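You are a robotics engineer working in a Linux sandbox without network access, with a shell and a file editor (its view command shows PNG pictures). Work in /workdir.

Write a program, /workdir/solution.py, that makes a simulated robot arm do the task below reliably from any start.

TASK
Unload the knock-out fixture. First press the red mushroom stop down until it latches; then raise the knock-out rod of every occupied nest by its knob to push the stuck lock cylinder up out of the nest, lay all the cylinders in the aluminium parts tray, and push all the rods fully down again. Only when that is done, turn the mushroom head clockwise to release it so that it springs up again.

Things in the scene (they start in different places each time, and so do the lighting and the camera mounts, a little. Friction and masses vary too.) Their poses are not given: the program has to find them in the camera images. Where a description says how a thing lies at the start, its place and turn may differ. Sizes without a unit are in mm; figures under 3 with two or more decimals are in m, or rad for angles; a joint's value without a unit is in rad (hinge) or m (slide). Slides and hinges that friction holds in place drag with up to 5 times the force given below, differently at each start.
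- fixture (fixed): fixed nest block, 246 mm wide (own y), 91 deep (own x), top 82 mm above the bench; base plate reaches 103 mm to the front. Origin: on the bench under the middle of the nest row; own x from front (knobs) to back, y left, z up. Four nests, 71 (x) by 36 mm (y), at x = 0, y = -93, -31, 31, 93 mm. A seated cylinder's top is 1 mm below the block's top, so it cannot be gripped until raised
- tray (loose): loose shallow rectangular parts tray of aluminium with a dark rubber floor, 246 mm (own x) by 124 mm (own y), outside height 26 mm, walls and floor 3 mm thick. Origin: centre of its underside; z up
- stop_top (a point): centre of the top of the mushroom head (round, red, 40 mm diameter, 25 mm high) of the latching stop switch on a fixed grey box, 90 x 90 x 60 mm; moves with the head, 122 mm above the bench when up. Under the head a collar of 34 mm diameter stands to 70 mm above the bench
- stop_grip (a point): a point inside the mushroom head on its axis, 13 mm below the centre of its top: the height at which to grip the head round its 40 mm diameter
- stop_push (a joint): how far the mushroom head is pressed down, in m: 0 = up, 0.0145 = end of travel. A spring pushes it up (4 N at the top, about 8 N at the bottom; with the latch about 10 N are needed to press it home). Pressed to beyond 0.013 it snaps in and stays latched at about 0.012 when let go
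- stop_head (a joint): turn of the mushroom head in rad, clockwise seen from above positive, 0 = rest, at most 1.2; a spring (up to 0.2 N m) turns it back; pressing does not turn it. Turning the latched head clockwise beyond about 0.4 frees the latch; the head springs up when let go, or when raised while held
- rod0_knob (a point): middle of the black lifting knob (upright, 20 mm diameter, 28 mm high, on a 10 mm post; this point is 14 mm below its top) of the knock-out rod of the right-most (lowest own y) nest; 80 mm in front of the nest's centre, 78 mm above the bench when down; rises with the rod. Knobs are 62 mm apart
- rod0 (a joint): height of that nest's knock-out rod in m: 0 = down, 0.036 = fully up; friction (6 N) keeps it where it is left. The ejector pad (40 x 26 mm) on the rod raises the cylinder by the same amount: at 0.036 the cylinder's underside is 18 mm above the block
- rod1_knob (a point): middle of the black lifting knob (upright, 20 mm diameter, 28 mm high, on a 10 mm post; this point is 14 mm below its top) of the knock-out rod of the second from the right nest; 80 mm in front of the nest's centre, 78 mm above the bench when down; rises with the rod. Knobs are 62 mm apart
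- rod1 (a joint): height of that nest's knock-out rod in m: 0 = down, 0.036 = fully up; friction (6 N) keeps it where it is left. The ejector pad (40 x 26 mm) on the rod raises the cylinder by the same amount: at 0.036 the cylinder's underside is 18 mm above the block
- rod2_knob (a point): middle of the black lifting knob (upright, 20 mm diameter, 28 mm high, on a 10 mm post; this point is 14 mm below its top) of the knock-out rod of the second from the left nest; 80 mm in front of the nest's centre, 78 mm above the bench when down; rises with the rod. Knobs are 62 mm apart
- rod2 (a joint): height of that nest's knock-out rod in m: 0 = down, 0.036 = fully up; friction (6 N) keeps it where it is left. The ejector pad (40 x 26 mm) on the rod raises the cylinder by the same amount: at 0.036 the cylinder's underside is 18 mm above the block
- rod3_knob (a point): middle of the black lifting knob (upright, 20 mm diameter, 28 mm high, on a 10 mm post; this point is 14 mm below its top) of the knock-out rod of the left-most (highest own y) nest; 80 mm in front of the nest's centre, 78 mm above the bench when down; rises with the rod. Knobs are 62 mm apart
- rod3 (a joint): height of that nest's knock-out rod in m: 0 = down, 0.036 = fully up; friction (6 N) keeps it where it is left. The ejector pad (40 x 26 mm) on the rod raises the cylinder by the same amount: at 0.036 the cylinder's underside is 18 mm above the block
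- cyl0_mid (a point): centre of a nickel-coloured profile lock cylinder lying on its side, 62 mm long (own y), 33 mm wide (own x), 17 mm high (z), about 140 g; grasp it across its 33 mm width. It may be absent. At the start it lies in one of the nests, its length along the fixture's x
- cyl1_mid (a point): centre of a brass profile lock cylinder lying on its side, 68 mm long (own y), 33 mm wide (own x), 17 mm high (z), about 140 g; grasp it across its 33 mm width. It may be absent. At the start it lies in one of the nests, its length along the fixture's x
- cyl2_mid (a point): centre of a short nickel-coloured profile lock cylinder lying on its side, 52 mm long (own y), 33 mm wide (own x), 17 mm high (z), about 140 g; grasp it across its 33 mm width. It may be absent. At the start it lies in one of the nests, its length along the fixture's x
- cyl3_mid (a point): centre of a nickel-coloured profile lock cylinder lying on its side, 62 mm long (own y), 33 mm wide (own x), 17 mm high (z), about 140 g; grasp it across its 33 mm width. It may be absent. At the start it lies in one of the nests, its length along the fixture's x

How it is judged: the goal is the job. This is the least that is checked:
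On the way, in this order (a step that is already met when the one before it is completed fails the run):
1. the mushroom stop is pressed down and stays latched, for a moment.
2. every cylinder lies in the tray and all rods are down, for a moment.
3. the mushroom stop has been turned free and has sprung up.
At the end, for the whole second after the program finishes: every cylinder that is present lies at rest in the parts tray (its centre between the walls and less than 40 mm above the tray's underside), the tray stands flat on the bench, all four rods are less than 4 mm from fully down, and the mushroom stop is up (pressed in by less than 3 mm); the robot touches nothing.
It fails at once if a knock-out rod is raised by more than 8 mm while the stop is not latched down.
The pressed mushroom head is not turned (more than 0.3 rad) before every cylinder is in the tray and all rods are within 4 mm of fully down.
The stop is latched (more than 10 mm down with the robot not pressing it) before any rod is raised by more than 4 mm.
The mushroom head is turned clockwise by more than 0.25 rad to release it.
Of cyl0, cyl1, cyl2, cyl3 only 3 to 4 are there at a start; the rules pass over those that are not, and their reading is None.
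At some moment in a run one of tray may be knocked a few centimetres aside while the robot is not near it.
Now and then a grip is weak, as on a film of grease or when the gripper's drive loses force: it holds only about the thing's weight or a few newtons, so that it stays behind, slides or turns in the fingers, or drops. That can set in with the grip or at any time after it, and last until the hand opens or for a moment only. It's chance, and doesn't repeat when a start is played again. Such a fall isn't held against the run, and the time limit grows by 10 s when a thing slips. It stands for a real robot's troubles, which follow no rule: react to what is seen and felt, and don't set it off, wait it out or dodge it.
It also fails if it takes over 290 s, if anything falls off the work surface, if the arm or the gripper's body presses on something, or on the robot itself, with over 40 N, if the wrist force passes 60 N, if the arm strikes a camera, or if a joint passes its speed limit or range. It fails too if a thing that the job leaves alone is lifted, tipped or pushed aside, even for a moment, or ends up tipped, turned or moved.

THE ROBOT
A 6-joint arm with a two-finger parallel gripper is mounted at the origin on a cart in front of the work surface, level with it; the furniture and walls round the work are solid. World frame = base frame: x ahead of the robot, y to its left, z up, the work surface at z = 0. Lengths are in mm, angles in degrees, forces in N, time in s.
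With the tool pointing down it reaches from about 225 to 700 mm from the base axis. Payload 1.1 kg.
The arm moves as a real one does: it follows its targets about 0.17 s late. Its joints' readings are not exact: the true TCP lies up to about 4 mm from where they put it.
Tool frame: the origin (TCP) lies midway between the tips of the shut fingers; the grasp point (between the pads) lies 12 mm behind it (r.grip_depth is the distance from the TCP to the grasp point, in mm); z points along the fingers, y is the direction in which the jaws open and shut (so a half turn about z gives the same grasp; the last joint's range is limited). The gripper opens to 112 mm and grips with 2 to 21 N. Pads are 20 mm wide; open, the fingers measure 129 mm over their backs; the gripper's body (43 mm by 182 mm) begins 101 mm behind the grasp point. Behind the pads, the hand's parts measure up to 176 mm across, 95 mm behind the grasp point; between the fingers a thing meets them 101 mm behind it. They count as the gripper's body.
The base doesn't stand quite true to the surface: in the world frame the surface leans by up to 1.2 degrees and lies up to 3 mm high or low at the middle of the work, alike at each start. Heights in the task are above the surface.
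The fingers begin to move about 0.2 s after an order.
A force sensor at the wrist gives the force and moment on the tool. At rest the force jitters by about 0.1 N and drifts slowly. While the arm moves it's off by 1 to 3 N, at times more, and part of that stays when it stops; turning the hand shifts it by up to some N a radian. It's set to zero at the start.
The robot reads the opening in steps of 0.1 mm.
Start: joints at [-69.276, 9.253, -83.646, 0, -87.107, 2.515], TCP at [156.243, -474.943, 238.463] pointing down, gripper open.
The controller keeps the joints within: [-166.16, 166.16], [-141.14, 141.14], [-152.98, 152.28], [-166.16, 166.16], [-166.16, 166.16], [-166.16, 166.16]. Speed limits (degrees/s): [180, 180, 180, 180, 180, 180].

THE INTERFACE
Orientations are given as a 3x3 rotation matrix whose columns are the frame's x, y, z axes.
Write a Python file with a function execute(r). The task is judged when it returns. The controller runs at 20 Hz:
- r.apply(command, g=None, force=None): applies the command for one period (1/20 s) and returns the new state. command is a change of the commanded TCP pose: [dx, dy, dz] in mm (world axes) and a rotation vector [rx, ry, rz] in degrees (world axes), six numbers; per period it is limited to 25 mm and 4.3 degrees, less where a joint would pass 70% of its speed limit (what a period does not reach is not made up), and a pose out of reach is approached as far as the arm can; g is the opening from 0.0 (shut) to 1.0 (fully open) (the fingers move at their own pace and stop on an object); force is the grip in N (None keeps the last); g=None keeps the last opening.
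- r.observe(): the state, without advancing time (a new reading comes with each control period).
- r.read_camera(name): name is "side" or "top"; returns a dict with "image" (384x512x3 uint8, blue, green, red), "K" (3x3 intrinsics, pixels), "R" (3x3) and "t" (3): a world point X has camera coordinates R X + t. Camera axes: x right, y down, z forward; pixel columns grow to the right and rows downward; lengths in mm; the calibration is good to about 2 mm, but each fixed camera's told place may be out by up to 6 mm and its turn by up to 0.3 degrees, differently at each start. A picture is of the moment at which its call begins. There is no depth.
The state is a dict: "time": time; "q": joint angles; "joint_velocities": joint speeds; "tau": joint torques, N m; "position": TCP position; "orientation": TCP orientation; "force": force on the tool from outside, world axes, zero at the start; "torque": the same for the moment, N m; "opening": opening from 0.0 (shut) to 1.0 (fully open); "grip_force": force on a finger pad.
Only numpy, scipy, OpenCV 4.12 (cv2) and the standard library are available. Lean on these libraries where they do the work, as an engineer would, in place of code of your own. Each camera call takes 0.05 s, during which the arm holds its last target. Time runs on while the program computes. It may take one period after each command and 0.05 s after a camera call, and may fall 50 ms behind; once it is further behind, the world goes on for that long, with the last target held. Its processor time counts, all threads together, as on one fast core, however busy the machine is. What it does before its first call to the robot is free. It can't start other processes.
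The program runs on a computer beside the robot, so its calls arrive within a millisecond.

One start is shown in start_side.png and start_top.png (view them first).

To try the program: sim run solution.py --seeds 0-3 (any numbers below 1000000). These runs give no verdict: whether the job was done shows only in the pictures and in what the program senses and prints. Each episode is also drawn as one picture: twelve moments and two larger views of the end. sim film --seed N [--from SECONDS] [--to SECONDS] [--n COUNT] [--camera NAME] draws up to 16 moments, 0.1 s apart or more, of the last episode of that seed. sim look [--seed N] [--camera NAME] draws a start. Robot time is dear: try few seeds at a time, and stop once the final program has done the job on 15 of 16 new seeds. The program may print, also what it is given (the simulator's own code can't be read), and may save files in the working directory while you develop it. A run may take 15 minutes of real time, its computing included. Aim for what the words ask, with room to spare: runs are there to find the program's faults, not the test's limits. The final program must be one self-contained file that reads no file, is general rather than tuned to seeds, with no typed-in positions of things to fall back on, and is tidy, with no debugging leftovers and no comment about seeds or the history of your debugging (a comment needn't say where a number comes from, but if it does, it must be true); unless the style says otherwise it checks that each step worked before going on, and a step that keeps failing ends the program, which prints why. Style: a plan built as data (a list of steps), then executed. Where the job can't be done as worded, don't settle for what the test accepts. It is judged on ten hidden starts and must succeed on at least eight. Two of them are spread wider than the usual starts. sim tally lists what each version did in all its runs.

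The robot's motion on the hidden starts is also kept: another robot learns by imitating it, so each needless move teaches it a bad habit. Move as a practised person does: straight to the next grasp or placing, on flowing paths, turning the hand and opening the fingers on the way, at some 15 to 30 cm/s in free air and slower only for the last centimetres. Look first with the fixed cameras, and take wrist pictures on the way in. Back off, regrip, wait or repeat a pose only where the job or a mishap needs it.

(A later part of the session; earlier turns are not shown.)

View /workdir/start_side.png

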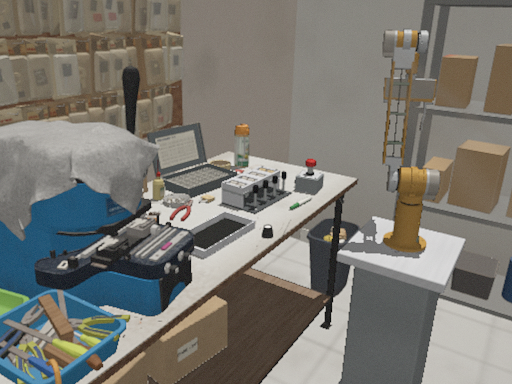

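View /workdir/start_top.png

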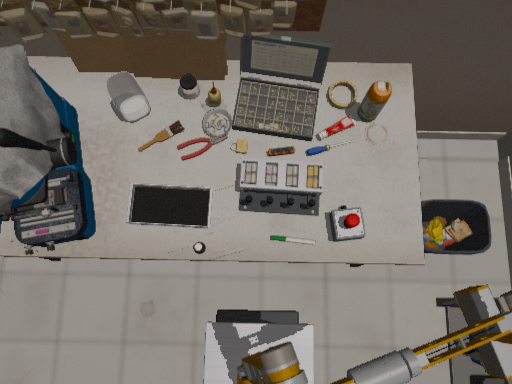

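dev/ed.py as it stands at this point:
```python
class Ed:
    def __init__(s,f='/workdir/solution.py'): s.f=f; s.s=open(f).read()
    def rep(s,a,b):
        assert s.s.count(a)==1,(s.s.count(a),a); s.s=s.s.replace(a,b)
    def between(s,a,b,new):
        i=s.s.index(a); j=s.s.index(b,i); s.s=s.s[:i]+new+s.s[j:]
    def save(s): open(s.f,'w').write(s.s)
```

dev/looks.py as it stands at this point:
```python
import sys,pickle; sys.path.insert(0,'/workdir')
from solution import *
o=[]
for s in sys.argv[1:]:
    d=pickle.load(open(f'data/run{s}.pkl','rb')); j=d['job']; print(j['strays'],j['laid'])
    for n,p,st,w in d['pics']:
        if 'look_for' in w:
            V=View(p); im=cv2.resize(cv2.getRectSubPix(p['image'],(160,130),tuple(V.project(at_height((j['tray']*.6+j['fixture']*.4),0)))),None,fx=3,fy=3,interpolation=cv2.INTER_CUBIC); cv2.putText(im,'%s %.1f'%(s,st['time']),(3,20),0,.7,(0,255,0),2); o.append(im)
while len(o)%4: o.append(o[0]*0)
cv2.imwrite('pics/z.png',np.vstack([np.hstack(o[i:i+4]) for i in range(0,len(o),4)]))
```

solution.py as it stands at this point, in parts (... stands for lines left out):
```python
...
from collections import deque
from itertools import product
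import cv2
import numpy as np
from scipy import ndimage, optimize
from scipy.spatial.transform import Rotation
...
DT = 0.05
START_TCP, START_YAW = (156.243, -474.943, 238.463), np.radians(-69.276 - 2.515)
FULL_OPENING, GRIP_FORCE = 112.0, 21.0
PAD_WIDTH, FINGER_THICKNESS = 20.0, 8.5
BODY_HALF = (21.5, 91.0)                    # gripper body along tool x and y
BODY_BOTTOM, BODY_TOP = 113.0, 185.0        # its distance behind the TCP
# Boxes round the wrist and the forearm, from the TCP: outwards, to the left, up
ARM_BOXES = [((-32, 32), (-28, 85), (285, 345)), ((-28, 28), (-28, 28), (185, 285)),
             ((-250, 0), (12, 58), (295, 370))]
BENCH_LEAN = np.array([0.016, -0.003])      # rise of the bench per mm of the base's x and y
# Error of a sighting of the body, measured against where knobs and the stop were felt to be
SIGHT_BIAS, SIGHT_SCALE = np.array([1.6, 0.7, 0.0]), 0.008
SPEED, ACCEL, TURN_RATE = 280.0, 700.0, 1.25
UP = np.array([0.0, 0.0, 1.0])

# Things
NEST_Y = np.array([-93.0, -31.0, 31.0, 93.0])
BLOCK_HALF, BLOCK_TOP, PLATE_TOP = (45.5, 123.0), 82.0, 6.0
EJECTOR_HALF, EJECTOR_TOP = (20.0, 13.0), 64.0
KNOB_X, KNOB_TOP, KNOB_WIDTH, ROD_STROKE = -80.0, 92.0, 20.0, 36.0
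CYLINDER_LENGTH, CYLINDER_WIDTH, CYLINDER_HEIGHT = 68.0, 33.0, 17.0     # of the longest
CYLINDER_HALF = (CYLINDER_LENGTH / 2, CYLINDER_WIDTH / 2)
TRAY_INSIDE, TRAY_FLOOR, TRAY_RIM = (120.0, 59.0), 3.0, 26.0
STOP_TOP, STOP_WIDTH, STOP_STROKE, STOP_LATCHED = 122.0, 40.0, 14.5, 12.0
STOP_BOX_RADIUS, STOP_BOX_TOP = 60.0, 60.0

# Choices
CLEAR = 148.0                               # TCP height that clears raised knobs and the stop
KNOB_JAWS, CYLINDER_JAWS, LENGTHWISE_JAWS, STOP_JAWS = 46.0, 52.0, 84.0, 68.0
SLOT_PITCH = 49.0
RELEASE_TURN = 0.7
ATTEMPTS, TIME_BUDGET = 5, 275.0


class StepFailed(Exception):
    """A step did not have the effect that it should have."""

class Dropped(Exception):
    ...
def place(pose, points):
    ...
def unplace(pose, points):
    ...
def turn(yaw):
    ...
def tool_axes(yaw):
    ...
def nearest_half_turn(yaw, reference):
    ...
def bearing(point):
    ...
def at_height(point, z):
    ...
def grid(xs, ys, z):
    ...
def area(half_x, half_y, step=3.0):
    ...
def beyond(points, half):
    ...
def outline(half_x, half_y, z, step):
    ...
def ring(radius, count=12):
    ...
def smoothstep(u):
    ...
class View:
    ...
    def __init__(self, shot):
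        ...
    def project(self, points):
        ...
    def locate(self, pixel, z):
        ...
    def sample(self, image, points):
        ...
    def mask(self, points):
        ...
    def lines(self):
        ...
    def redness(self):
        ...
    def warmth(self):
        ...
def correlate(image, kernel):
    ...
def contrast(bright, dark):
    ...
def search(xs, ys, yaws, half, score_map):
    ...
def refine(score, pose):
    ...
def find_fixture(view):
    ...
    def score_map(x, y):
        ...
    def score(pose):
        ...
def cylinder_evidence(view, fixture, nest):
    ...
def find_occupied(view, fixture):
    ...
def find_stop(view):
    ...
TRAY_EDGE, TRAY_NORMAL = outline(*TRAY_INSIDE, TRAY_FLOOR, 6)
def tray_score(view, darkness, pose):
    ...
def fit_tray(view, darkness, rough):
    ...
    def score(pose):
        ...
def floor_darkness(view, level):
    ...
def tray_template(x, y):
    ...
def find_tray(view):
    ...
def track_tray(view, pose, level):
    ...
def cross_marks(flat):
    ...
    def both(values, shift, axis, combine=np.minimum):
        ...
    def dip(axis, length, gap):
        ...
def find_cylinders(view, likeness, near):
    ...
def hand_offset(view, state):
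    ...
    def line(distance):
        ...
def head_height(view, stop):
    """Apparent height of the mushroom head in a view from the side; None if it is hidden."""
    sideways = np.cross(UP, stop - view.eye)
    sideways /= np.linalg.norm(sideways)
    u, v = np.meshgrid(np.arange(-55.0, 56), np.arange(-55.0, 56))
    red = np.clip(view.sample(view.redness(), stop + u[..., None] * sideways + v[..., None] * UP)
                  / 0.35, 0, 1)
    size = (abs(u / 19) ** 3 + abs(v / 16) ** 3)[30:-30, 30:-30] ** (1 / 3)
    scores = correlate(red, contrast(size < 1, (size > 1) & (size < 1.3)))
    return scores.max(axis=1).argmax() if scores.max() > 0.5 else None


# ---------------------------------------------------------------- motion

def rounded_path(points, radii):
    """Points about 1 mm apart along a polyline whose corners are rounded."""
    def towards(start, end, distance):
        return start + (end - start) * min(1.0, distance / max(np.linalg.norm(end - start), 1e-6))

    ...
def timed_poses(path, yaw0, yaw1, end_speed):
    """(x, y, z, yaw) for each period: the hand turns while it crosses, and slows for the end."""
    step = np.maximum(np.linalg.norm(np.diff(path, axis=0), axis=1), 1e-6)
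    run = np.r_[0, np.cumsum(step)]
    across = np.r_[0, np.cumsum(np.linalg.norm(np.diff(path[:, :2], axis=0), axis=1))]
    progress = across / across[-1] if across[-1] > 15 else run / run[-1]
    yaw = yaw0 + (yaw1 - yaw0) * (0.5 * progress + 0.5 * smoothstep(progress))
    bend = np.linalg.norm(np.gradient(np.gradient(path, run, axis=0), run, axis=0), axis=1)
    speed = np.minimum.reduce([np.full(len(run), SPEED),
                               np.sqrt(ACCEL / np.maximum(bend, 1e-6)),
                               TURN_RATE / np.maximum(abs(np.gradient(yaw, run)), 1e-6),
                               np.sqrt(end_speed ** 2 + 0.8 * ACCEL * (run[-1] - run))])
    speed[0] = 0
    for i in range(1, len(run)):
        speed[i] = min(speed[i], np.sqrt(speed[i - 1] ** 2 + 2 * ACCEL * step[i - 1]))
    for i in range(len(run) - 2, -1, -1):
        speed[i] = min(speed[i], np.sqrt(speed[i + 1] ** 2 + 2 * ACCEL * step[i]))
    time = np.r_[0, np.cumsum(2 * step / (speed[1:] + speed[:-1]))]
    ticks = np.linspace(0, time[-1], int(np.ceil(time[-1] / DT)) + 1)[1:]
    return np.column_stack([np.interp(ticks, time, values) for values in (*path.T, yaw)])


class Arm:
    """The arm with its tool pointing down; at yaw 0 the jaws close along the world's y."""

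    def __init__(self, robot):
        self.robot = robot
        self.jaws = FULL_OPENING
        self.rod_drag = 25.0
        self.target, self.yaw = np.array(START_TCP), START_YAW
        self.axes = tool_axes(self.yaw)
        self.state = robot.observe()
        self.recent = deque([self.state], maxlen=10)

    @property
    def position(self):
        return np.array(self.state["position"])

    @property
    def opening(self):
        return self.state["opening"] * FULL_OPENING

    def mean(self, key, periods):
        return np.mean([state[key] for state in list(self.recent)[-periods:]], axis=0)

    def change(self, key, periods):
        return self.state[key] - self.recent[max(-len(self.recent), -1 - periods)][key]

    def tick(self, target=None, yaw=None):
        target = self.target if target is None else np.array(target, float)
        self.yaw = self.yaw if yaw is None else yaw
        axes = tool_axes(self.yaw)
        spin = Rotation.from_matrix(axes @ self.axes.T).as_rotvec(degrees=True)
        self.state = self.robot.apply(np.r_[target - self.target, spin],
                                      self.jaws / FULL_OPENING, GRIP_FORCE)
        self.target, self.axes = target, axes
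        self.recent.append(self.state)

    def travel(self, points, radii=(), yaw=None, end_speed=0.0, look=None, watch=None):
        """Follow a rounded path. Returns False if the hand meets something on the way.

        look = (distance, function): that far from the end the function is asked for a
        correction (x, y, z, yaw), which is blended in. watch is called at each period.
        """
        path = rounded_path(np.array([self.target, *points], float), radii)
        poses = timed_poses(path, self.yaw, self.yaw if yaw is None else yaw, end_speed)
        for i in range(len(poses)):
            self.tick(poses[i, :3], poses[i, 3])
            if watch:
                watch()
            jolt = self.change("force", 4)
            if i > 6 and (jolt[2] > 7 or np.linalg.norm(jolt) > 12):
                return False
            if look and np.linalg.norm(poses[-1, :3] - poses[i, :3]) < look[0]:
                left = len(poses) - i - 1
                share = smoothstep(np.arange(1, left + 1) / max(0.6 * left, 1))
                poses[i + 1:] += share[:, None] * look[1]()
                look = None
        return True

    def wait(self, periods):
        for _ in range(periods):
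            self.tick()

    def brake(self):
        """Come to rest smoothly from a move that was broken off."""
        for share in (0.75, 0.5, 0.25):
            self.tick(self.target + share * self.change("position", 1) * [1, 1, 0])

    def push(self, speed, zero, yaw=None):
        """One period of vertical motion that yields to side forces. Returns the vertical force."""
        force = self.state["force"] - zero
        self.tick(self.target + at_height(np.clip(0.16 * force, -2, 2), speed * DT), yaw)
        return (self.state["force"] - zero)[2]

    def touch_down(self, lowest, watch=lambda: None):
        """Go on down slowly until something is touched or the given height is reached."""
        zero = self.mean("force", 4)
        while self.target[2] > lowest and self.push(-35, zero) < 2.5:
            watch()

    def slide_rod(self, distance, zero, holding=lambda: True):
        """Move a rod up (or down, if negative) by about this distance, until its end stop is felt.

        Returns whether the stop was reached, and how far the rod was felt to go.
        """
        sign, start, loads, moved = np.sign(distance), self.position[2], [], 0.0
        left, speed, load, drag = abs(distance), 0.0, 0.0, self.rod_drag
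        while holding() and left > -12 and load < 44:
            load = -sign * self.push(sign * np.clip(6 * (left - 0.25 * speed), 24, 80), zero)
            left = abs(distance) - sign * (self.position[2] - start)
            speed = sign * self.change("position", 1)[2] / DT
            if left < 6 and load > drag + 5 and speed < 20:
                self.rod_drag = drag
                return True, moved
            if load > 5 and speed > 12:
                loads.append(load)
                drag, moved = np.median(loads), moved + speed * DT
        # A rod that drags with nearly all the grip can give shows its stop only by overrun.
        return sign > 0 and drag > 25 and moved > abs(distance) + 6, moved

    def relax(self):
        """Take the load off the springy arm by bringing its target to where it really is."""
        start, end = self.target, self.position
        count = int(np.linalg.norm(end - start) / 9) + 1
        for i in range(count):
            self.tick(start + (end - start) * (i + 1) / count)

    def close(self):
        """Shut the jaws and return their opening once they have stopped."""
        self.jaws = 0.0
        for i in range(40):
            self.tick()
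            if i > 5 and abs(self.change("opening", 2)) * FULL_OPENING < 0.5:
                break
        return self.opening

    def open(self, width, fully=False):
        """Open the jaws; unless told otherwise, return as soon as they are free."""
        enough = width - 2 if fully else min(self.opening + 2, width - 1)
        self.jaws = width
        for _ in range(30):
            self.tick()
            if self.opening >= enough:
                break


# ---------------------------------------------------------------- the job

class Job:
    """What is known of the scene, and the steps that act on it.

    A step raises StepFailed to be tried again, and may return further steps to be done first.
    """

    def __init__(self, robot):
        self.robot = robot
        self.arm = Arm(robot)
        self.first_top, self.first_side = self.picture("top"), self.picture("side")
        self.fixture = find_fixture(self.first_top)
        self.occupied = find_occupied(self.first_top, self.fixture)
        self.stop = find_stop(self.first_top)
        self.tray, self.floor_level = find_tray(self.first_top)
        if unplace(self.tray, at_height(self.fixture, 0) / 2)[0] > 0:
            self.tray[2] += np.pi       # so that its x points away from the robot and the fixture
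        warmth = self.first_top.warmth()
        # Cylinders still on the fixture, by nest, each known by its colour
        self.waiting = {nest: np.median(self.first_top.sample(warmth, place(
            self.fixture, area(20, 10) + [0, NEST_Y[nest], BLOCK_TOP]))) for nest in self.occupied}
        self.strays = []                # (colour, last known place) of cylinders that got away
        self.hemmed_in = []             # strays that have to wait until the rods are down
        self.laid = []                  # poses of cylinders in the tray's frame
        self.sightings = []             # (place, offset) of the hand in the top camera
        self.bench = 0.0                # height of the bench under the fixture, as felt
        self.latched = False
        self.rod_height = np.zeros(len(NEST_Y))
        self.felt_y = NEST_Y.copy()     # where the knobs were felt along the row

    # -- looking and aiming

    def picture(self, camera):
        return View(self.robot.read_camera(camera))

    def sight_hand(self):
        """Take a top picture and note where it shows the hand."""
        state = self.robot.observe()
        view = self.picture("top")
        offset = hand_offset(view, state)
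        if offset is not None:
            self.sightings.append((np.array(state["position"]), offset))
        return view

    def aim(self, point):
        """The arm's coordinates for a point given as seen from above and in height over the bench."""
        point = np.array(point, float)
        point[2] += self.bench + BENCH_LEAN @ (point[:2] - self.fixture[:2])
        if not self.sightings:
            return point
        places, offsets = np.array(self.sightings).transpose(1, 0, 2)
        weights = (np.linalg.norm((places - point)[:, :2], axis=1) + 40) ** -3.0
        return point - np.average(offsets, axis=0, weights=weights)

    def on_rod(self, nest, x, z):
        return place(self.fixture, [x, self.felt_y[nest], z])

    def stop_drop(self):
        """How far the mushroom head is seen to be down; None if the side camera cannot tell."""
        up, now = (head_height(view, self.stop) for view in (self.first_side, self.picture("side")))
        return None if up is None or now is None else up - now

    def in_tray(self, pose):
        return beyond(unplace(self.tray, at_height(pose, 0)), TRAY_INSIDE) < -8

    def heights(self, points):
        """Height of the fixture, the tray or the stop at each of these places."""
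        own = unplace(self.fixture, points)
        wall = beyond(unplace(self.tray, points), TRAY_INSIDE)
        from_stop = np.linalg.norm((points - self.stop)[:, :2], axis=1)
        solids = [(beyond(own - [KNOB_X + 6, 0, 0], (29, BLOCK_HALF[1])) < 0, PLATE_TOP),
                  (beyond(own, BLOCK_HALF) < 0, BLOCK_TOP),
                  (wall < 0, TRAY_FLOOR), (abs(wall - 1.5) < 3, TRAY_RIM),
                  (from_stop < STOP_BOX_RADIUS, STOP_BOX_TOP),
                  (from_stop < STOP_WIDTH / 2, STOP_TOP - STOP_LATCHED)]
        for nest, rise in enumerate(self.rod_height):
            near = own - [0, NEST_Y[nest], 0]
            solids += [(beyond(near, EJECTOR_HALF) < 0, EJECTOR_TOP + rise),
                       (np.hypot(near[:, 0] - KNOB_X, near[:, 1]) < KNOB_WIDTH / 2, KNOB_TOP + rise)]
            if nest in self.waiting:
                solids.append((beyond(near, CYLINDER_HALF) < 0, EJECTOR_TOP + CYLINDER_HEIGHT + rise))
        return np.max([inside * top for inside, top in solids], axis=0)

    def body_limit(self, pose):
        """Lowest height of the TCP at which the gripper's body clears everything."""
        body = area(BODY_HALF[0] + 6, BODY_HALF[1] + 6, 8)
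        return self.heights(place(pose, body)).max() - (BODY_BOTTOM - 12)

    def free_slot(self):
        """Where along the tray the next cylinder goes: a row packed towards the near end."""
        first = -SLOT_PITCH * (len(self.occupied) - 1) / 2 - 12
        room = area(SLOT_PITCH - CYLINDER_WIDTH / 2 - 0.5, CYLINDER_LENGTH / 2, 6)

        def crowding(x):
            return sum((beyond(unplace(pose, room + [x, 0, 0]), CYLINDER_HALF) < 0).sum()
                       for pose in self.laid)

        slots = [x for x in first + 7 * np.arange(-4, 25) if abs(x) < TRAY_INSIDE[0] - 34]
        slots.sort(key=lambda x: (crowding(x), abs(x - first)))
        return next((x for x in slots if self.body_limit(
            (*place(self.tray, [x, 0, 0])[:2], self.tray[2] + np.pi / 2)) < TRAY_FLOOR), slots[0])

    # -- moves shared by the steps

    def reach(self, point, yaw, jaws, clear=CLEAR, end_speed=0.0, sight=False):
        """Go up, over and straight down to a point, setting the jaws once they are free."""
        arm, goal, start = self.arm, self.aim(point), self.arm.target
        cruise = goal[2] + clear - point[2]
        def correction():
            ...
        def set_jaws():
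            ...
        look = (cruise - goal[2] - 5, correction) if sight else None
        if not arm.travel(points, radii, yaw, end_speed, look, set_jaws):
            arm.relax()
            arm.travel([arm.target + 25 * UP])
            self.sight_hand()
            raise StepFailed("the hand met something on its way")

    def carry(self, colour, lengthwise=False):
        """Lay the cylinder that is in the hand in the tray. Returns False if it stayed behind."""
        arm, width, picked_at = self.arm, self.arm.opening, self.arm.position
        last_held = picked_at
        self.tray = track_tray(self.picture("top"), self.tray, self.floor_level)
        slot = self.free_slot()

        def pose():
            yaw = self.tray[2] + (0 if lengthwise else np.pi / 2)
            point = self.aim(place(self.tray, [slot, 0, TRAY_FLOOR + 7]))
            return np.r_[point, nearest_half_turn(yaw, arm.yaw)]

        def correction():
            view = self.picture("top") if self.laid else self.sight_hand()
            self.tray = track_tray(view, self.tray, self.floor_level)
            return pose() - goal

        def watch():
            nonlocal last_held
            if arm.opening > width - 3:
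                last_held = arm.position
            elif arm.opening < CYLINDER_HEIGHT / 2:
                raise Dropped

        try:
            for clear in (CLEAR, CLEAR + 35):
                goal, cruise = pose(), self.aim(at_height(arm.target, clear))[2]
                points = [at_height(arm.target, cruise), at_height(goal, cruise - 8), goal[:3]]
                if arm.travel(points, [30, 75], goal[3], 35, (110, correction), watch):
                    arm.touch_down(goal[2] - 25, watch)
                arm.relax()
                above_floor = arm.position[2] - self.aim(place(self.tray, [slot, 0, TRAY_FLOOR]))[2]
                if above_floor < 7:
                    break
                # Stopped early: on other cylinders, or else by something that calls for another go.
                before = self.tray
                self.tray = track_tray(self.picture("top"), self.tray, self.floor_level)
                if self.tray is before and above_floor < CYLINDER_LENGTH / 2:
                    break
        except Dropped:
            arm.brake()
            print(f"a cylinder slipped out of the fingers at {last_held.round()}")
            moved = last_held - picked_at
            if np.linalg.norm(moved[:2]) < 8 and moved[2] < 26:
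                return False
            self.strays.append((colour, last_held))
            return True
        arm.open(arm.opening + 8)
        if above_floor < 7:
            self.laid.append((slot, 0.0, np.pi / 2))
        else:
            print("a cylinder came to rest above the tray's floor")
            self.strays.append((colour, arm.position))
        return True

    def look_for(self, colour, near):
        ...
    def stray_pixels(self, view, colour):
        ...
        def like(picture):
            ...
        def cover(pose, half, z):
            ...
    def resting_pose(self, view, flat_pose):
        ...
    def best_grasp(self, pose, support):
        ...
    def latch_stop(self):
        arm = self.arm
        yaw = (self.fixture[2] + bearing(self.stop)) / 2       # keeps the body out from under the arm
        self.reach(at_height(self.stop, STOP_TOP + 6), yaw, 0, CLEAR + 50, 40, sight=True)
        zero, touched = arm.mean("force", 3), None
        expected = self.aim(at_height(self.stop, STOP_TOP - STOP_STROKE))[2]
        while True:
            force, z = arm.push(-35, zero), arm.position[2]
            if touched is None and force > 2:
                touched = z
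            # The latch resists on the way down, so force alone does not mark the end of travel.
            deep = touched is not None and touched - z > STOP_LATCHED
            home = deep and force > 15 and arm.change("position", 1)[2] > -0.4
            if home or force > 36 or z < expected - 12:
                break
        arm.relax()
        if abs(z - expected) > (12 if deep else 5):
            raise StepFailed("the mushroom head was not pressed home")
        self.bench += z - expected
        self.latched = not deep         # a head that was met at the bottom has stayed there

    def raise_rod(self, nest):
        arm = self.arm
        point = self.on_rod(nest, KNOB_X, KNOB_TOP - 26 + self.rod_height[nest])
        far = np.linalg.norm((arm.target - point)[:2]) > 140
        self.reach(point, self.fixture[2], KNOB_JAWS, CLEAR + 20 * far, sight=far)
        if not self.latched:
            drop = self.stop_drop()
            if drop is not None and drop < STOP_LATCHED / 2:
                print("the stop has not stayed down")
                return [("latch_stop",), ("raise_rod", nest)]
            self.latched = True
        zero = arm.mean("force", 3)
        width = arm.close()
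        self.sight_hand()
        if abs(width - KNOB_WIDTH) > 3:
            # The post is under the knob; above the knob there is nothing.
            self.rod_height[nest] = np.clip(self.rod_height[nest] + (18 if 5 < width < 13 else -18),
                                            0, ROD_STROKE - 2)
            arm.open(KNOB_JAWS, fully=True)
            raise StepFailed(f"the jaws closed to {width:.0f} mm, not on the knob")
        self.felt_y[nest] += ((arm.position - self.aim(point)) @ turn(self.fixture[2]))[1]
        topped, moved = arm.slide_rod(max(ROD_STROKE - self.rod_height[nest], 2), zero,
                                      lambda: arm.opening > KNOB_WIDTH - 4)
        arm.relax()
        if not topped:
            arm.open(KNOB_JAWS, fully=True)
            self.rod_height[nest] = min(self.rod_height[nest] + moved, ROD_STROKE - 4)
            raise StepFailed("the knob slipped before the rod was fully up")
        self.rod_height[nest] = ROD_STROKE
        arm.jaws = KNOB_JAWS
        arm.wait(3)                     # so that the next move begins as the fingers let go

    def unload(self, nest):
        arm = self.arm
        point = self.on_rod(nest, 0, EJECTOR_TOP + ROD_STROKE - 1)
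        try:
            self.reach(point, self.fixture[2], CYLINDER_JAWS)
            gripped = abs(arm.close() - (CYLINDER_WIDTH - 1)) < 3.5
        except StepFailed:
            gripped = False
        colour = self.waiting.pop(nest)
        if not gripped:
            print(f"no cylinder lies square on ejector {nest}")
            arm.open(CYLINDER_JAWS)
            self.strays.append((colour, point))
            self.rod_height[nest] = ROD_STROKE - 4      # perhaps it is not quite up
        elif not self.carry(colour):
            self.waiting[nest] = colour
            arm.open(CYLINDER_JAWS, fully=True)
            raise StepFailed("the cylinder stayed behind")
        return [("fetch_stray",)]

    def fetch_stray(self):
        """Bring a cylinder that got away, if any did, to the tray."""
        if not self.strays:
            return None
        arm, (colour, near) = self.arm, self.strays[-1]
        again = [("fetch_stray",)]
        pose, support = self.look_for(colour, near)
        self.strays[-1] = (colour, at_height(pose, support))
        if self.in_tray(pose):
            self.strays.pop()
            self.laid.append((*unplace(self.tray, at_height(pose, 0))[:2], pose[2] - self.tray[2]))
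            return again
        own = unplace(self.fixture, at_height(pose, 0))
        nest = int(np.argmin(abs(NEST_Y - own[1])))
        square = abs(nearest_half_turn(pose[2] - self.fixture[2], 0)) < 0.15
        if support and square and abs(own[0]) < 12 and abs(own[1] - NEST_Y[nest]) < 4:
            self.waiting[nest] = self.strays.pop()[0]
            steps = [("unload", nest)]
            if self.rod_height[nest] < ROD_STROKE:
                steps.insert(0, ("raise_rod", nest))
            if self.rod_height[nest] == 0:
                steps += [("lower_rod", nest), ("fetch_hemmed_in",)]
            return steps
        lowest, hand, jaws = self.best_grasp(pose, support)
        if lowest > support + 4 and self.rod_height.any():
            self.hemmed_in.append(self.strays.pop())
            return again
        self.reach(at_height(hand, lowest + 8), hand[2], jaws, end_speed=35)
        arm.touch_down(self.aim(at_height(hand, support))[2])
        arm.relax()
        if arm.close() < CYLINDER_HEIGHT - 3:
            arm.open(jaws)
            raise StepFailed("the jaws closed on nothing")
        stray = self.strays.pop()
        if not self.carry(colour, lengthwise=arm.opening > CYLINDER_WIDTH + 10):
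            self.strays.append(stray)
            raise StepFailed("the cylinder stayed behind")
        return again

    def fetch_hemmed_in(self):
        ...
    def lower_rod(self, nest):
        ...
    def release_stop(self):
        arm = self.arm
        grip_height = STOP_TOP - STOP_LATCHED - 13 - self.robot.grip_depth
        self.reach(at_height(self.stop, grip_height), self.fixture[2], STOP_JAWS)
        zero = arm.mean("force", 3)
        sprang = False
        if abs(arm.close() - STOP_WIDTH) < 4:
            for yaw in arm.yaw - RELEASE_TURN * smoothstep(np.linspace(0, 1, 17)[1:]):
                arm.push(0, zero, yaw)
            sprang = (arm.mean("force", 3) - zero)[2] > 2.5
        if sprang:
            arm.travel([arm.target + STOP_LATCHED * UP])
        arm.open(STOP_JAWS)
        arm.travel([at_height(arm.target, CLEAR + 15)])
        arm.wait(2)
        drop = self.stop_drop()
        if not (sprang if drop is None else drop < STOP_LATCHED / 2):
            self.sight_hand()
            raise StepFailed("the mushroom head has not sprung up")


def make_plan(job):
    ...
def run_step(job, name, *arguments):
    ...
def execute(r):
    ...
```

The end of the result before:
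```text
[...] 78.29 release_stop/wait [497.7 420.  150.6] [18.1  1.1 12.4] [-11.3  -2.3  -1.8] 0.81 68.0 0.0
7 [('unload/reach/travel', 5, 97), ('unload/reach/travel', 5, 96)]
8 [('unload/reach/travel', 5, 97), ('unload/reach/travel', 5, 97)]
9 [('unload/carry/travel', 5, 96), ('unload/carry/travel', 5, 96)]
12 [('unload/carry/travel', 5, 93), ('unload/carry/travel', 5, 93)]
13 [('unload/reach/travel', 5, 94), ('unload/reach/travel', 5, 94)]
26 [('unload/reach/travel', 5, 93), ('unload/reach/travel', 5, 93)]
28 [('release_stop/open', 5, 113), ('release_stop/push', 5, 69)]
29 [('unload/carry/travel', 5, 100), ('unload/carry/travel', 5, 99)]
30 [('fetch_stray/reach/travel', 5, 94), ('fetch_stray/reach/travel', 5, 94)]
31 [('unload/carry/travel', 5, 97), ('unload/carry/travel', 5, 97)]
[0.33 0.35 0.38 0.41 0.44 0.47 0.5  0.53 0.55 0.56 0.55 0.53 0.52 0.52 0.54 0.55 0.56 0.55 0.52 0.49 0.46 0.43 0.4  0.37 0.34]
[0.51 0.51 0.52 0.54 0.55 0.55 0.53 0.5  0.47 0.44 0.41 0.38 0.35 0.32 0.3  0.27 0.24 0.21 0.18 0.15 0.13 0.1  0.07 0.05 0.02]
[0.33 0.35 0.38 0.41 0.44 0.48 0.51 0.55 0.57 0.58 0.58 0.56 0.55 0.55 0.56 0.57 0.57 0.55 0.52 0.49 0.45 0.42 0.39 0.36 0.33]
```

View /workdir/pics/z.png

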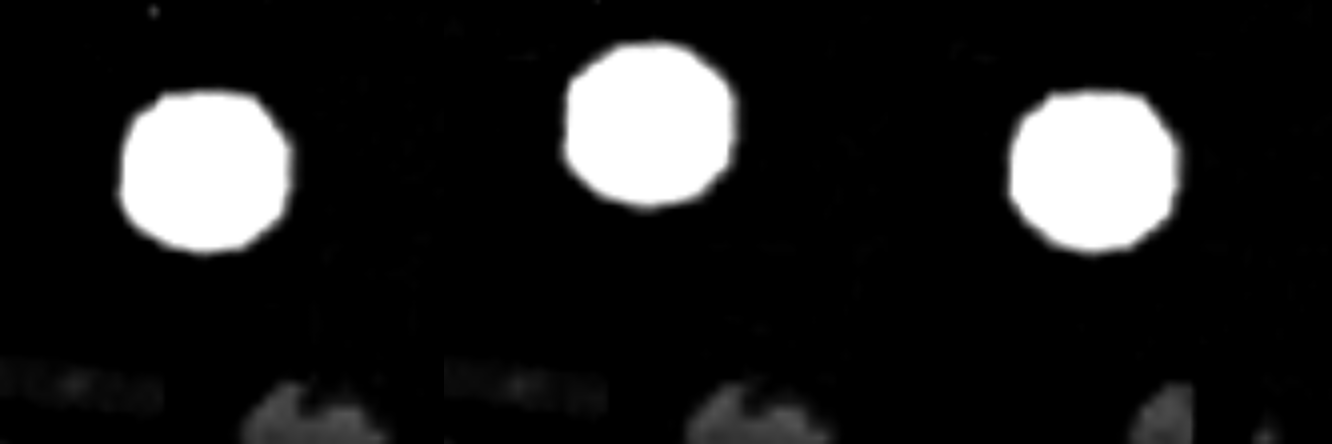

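```bash
cd /workdir; python3 - <<'E'
import sys,pickle; sys.path.insert(0,'/workdir')
from solution import *
np.set_printoptions(precision=2,suppress=True,linewidth=220)
d=pickle.load(open('data/run28.pkl','rb')); j=d['job']; print(j['fixture'],j['stop'])
rows=[]
for a,b in ((0,1),(-2,-1)):
    r=[]
    for k in (a,b):
        p=d['pics'][k][1]; V=View(p); r.append(cv2.resize(cv2.getRectSubPix(p['image'],(220,180),tuple(V.project(j['stop']+[0,90,60]))),None,fx=4,fy=4,interpolation=cv2.INTER_CUBIC))
    rows.append(np.hstack(r))
cv2.imwrite('pics/z.png',np.vstack(rows))
E
```

View /workdir/pics/z.png

```text
[565.29 176.25   0.38] [511.66 431.23 111.  ]
```

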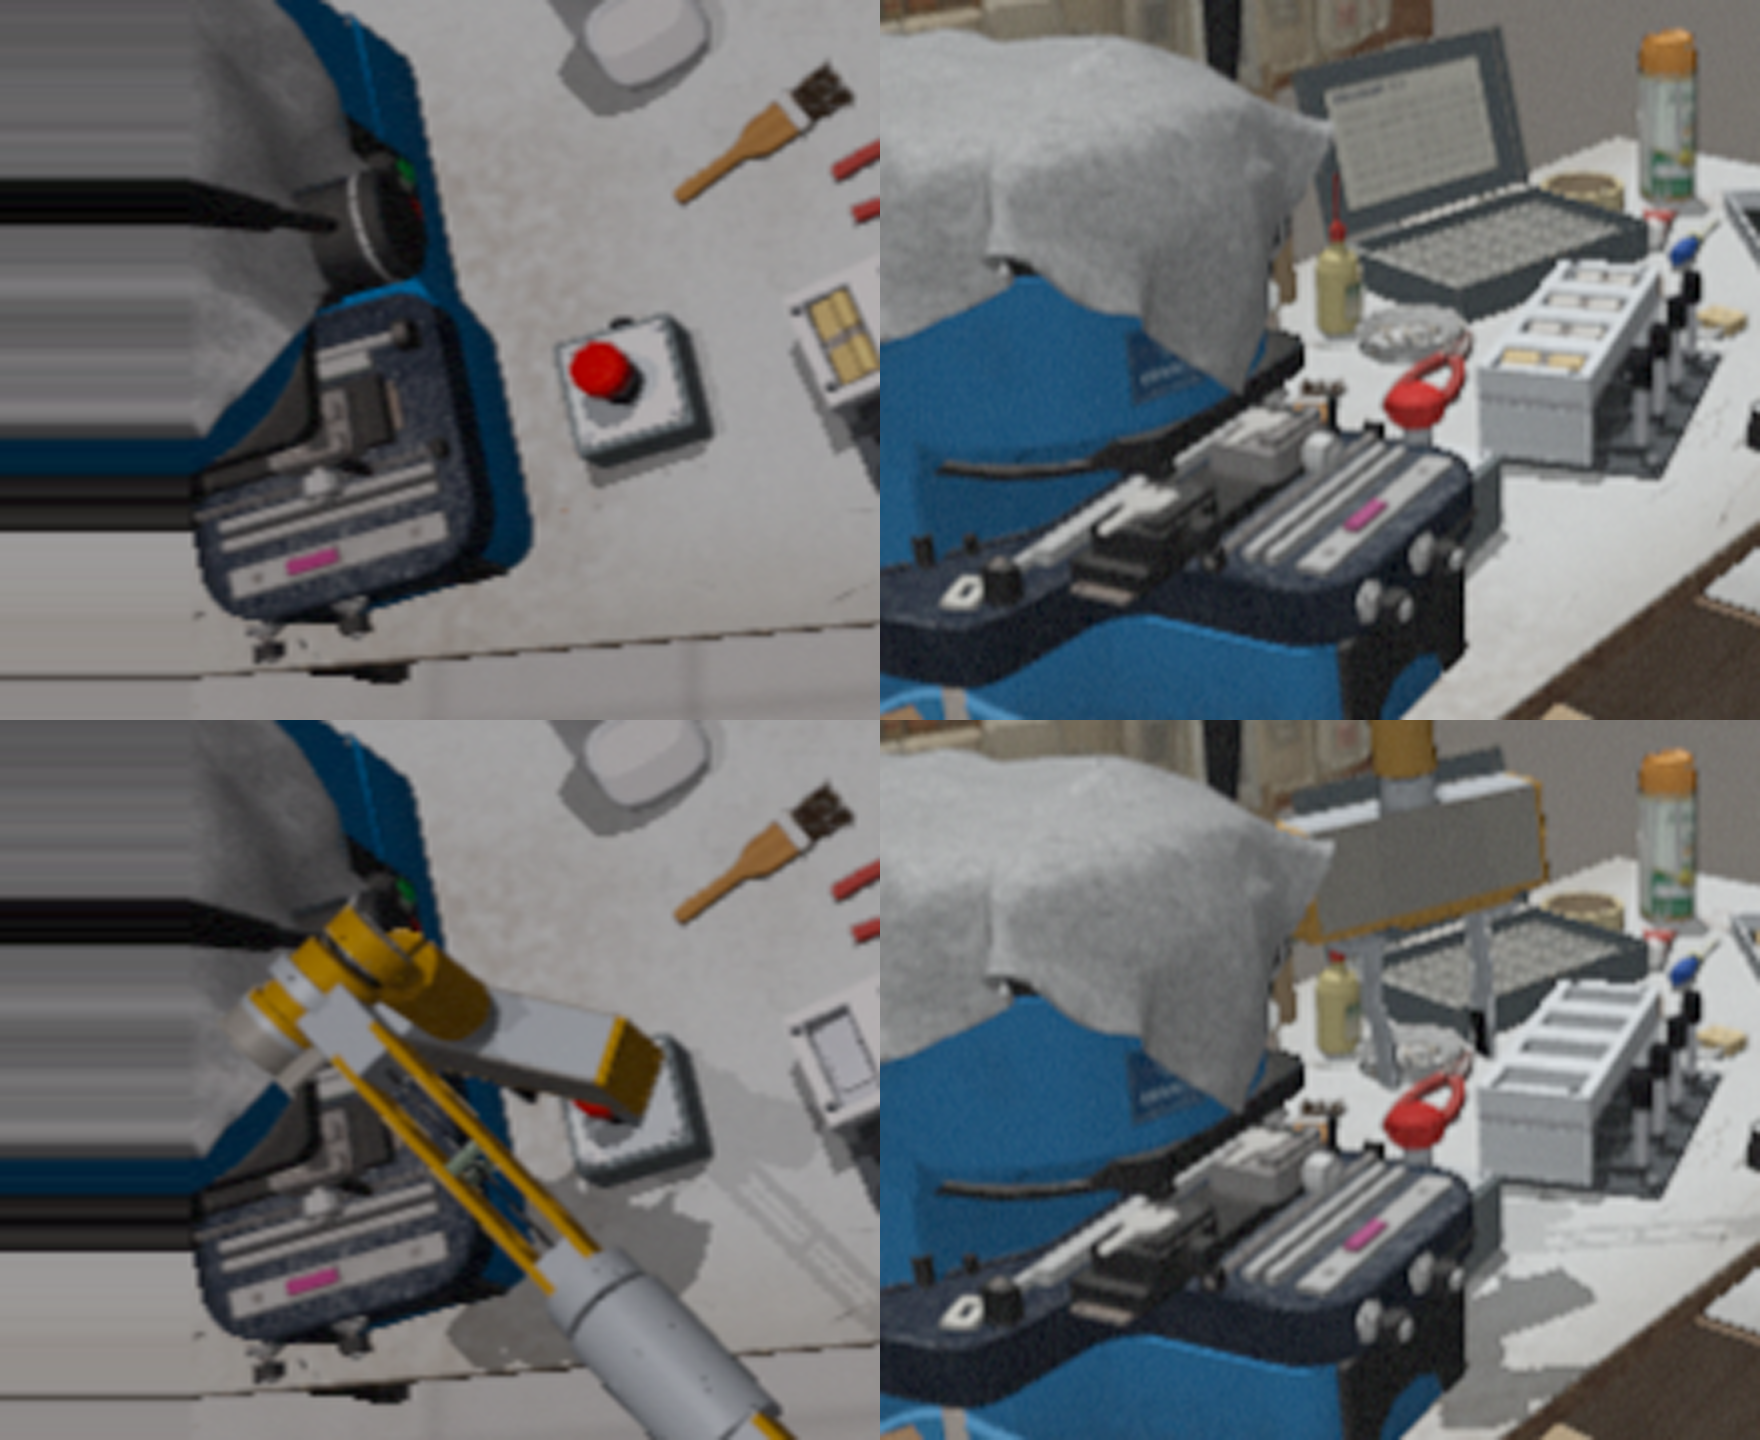

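```bash
cd /workdir; python3 - <<'E'
import sys; sys.path.insert(0,'dev')
from ed import Ed
e=Ed()
e.between('    u, v = np.meshgrid(np.arange(-55.0, 56), np.arange(-55.0, 56))','# ---------------------------------------------------------------- motion','''    u, v = np.meshgrid(np.arange(-60.0, 61), np.arange(-60.0, 61))
    plane = stop + u[..., None] * sideways + v[..., None] * UP
    red = np.clip(view.sample(view.redness(), plane) / 0.35, 0, 1)
    size = np.hypot(u, v)[33:-33, 33:-33] / (STOP_WIDTH / 2 + 1)
    scores = correlate(red, contrast(size < 1, (size > 1) & (size < 1.25)))
    return scores.max(axis=1).argmax() if scores.max() > 0.55 else None


''')
e.rep('280.0, 700.0, 1.25','280.0, 700.0, 1.2')
e.rep('''SLOT_PITCH = 49.0
''','''SLOT_PITCH, FIRST_SLOT = 49.0, -85.0        # along the tray
WORK_HALF_WIDTH = 380.0                     # further to either side, tall things may stand close by
''')
e.rep('''def area(''','''def side_reach(half, yaw):
    """How far a turned rectangle reaches from its centre along the world's y."""
    return half[0] * abs(np.sin(yaw)) + half[1] * abs(np.cos(yaw))


def area(''')
e.between('    def free_slot','    # -- moves shared','''    def free_slot(self, twist):
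        """Pose in the tray for the next cylinder, held with the hand turned by twist from it.

        They go side by side from the near end; one lies lengthways where the gripper's body
        would otherwise reach out past the tray's outer side.
        """
        room = area(CYLINDER_LENGTH / 2 + 3, SLOT_PITCH - CYLINDER_WIDTH / 2 - 0.5, 6)
        outer_side = abs(self.tray[1]) + side_reach(TRAY_INSIDE, self.tray[2])

        def hand(slot):
            return (*place(self.tray, [slot[0], 0, 0])[:2], self.tray[2] + slot[2] + twist)

        def drawbacks(slot):
            crowding = sum((beyond(unplace(pose, place(slot, room)), CYLINDER_HALF) < 0).sum()
                           for pose in self.laid)
            _, y, yaw = hand(slot)
            overhangs = abs(y) + side_reach(BODY_HALF, yaw) > max(outer_side + 10, WORK_HALF_WIDTH)
            return crowding, overhangs, slot[2] == 0, slot[0]

        slots = sorted(((x, 0.0, yaw) for yaw, end in ((np.pi / 2, -FIRST_SLOT), (0.0, 78))
                        for x in FIRST_SLOT + 7 * np.arange(25) if abs(x) <= end), key=drawbacks)
        return next((slot for slot in slots if self.body_limit(hand(slot)) < TRAY_FLOOR), slots[0])

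    def stop_yaw(self, preferred, sweep=0.0):
        """The yaw nearest the preferred one at which the body, turning clockwise by sweep, keeps
        within the work's width or else over the stop's own box."""
        room = max(WORK_HALF_WIDTH - abs(self.stop[1]), STOP_BOX_RADIUS - 4)
        yaws = bearing(self.stop) + np.arange(sweep - 2.6, 2.6, 0.02)     # within the last joint's range
        fits = [yaw for yaw in yaws
                if side_reach(BODY_HALF, yaw - np.linspace(0, sweep, 8)).max() <= room]
        return min(fits, key=lambda yaw: abs(yaw - preferred))

''')
e.rep('''        slot = self.free_slot()

        def pose():
            yaw = self.tray[2] + (0 if lengthwise else np.pi / 2)
            point = self.aim(place(self.tray, [slot, 0, TRAY_FLOOR + 7]))
            return np.r_[point, nearest_half_turn(yaw, arm.yaw)]
''','''        twist = np.pi / 2 if width > CYLINDER_WIDTH + 10 else 0.0      # held by its ends?
        slot = self.free_slot(twist)

        def pose():
            """Target just above the slot."""
            point = self.aim(place(self.tray, at_height(slot, TRAY_FLOOR + 7)))
            yaw = self.tray[2] + slot[2] + twist
            return np.r_[point, nearest_half_turn(yaw, np.clip(
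                start_yaw, bearing(point) - 1.0, bearing(point) + 1.0))]
''')
e.rep('''        arm, width, picked_at = self.arm, self.arm.opening, self.arm.position
        last_held = picked_at''','''        arm = self.arm
        width, start_yaw, picked_at = arm.opening, arm.yaw, arm.position
        last_held = picked_at''')
e.rep('''            return pose() - goal
''','''            change = pose() - goal
            return np.r_[change[:3], nearest_half_turn(change[3], 0)]
''')
e.rep('def carry(self, colour, lengthwise=False):','def carry(self, colour):')
e.rep('self.carry(colour, lengthwise=arm.opening > CYLINDER_WIDTH + 10)','self.carry(colour)')
e.rep('self.aim(place(self.tray, [slot, 0, TRAY_FLOOR]))[2]','self.aim(place(self.tray, at_height(slot, TRAY_FLOOR)))[2]')
e.rep('self.laid.append((slot, 0.0, np.pi / 2))','self.laid.append(slot)')
e.rep('''        yaw = (self.fixture[2] + bearing(self.stop)) / 2       # keeps the body out from under the arm
''','''        yaw = self.stop_yaw(bearing(self.stop))     # across the arm, the body is best seen
''')
e.rep('''grip_height), self.fixture[2], STOP_JAWS)
        zero = arm.mean("force", 3)''','''grip_height), self.stop_yaw(arm.yaw, RELEASE_TURN), STOP_JAWS)
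        zero, zero_twist = arm.mean("force", 3), arm.mean("torque", 3)[2]''')
e.rep('''                arm.push(0, zero, yaw)
''','''                arm.push(0, zero, yaw)
                if abs(arm.state["torque"][2] - zero_twist) > 0.6:      # far more than the spring
                    for _ in range(5):
                        arm.push(0, zero, arm.yaw + 0.05)
                    break
''')
e.save()
E
cat > dev/t5.py <<'E'
import sys,pickle,time; sys.path.insert(0,'/workdir')
import solution; from solution import *
np.set_printoptions(precision=2,suppress=True,linewidth=220)
co=solution.correlate; Q=[]
def spy(a,b):
    x=co(a,b); Q.append(x.max()); return x
for s in [2,5]+list(range(7,15))+list(range(19,32)):
    d=pickle.load(open(f'data/run{s}.pkl','rb'))
    class R:
        def read_camera(s,n): return d['pics'][n=='side'][1]
        def observe(s): return d['pics'][0][2]
    j=Job(R()); j.rod_height[j.occupied]=36; j.waiting={}
    for i in j.occupied: t=time.time(); j.laid.append(j.free_slot(0)); t=time.time()-t
    solution.correlate=spy; Q.clear(); H=[head_height(View(p[1]),j.stop) for p in d['pics'] if p[0]=='side']; solution.correlate=co
    print(s,[None if h is None else int(H[0]-h) for h in H[1:]],'%.2f'%min(Q),j.stop[:2].round(),'press %.2f rel %.2f'%(j.stop_yaw(bearing(j.stop)),j.stop_yaw(j.fixture[2],.7)),j.tray[1:].round(1),[(int(x),round(a,1)) for x,_,a in j.laid],'%.3f'%t)
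E
python3 dev/t5.py
```

```text
2 [12, 0, 0] 0.82 [514. 239.] press 0.44 rel -0.10 [-372.4    0.1] [(-85, 1.6), (-36, 1.6), (13, 1.6), (62, 1.6)] 0.008
5 [12, 1, 1] 0.72 [ 567. -414.] press -1.17 rel -1.17 [387.5  -0.1] [(-85, 1.6), (-36, 1.6), (13, 1.6)] 0.005
7 [11, 0, 0] 0.84 [458. 292.] press 0.57 rel -0.57 [-321.9   -0.6] [(-85, 1.6), (-36, 1.6), (13, 1.6), (62, 1.6)] 0.007
8 [12, 1, 1] 0.68 [ 526. -363.] press -1.16 rel 1.88 [335.7   0.7] [(-85, 1.6), (-36, 1.6), (13, 1.6)] 0.005
9 [12, 1, 1] 0.76 [ 501. -336.] press -1.17 rel -1.17 [356.8   0.5] [(-85, 1.6), (-36, 1.6), (13, 1.6), (62, 1.6)] 0.006
10 [12, 0, 1] 0.73 [561. 331.] press 1.17 rel -1.17 [-373.6   -0.4] [(-85, 1.6), (-36, 1.6), (13, 1.6), (62, 1.6)] 0.005
11 [11, 0, 0] 0.72 [ 409. -410.] press -1.17 rel -1.17 [321.4   1.3] [(-85, 1.6), (-36, 1.6), (13, 1.6)] 0.003
12 [11, 0, 0] 0.84 [430. 261.] press 0.55 rel 0.21 [-317.8   -0.4] [(-85, 1.6), (-36, 1.6), (13, 1.6), (62, 1.6)] 0.007
13 [12, 0, 0] 0.83 [553. 269.] press 0.45 rel -0.25 [-331.2   -0.6] [(-85, 1.6), (-36, 1.6), (13, 1.6), (62, 1.6)] 0.005
14 [12, 1, 0] 0.77 [ 559. -351.] press -1.16 rel 1.88 [352.2   0.2] [(-85, 1.6), (-36, 1.6), (13, 1.6), (62, 1.6)] 0.005
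19 [12, 13, 1, 1] 0.75 [ 403. -416.] press -1.16 rel -1.16 [401.7  -0.1] [(-85, 1.6), (-36, 1.6), (13, 1.6)] 0.003
20 [12, 0, 0] 0.78 [ 527. -289.] press -0.50 rel 1.16 [346.1  -0.5] [(-85, 1.6), (-36, 1.6), (13, 1.6)] 0.005
21 [12, 12, 0, 1] 0.79 [ 563. -372.] press -1.16 rel -1.16 [417.9   0.1] [(-85, 1.6), (-36, 1.6), (13, 1.6), (62, 1.6)] 0.005
22 [12, 1, 1] 0.73 [ 432. -258.] press -0.54 rel -0.16 [354.6   0.4] [(-85, 1.6), (-36, 1.6), (13, 1.6), (62, 1.6)] 0.005
23 [12, 0, 0] 0.77 [413. 401.] press 1.17 rel 1.87 [-341.5    0.6] [(-85, 1.6), (-36, 1.6), (13, 1.6), (62, 1.6)] 0.004
24 [12, 1, 1] 0.71 [551. 304.] press 0.86 rel -0.86 [-378.2    0.3] [(-85, 1.6), (-36, 1.6), (13, 1.6)] 0.003
25 [12, 11, -1, 0] 0.80 [550. 237.] press 0.41 rel -0.55 [-386.2   -0.1] [(-85, 1.6), (-36, 1.6), (13, 1.6), (62, 1.6)] 0.005
26 [12, 0, 0] 0.80 [ 494. -320.] press -1.11 rel -1.11 [346.5   0.2] [(-85, 1.6), (-36, 1.6), (13, 1.6)] 0.003
27 [11, 0, 0, 0, 0, 0, 0] 0.85 [418. 358.] press 1.17 rel 1.87 [-275.3   -1.4] [(-85, 1.6), (-36, 1.6), (13, 1.6)] 0.003
28 [12, 0, 0] 0.64 [512. 431.] press 1.18 rel 1.88 [-275.9   -0.8] [(-85, 1.6), (-36, 1.6), (13, 1.6), (62, 1.6)] 0.004
29 [12, 0, 0] 0.80 [453. 269.] press 0.53 rel 0.09 [-306.7   -0.1] [(-85, 1.6), (-36, 1.6), (13, 1.6), (62, 1.6)] 0.005
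30 [12, 0, 0] 0.81 [ 437. -286.] press -0.58 rel 0.26 [348.6  -0.1] [(-85, 1.6), (-36, 1.6), (13, 1.6)] 0.004
31 [13, 1, 1] 0.70 [596. 358.] press 1.18 rel -1.18 [-389.8   -0.1] [(-85, 1.6), (-36, 1.6), (13, 1.6)] 0.004
```

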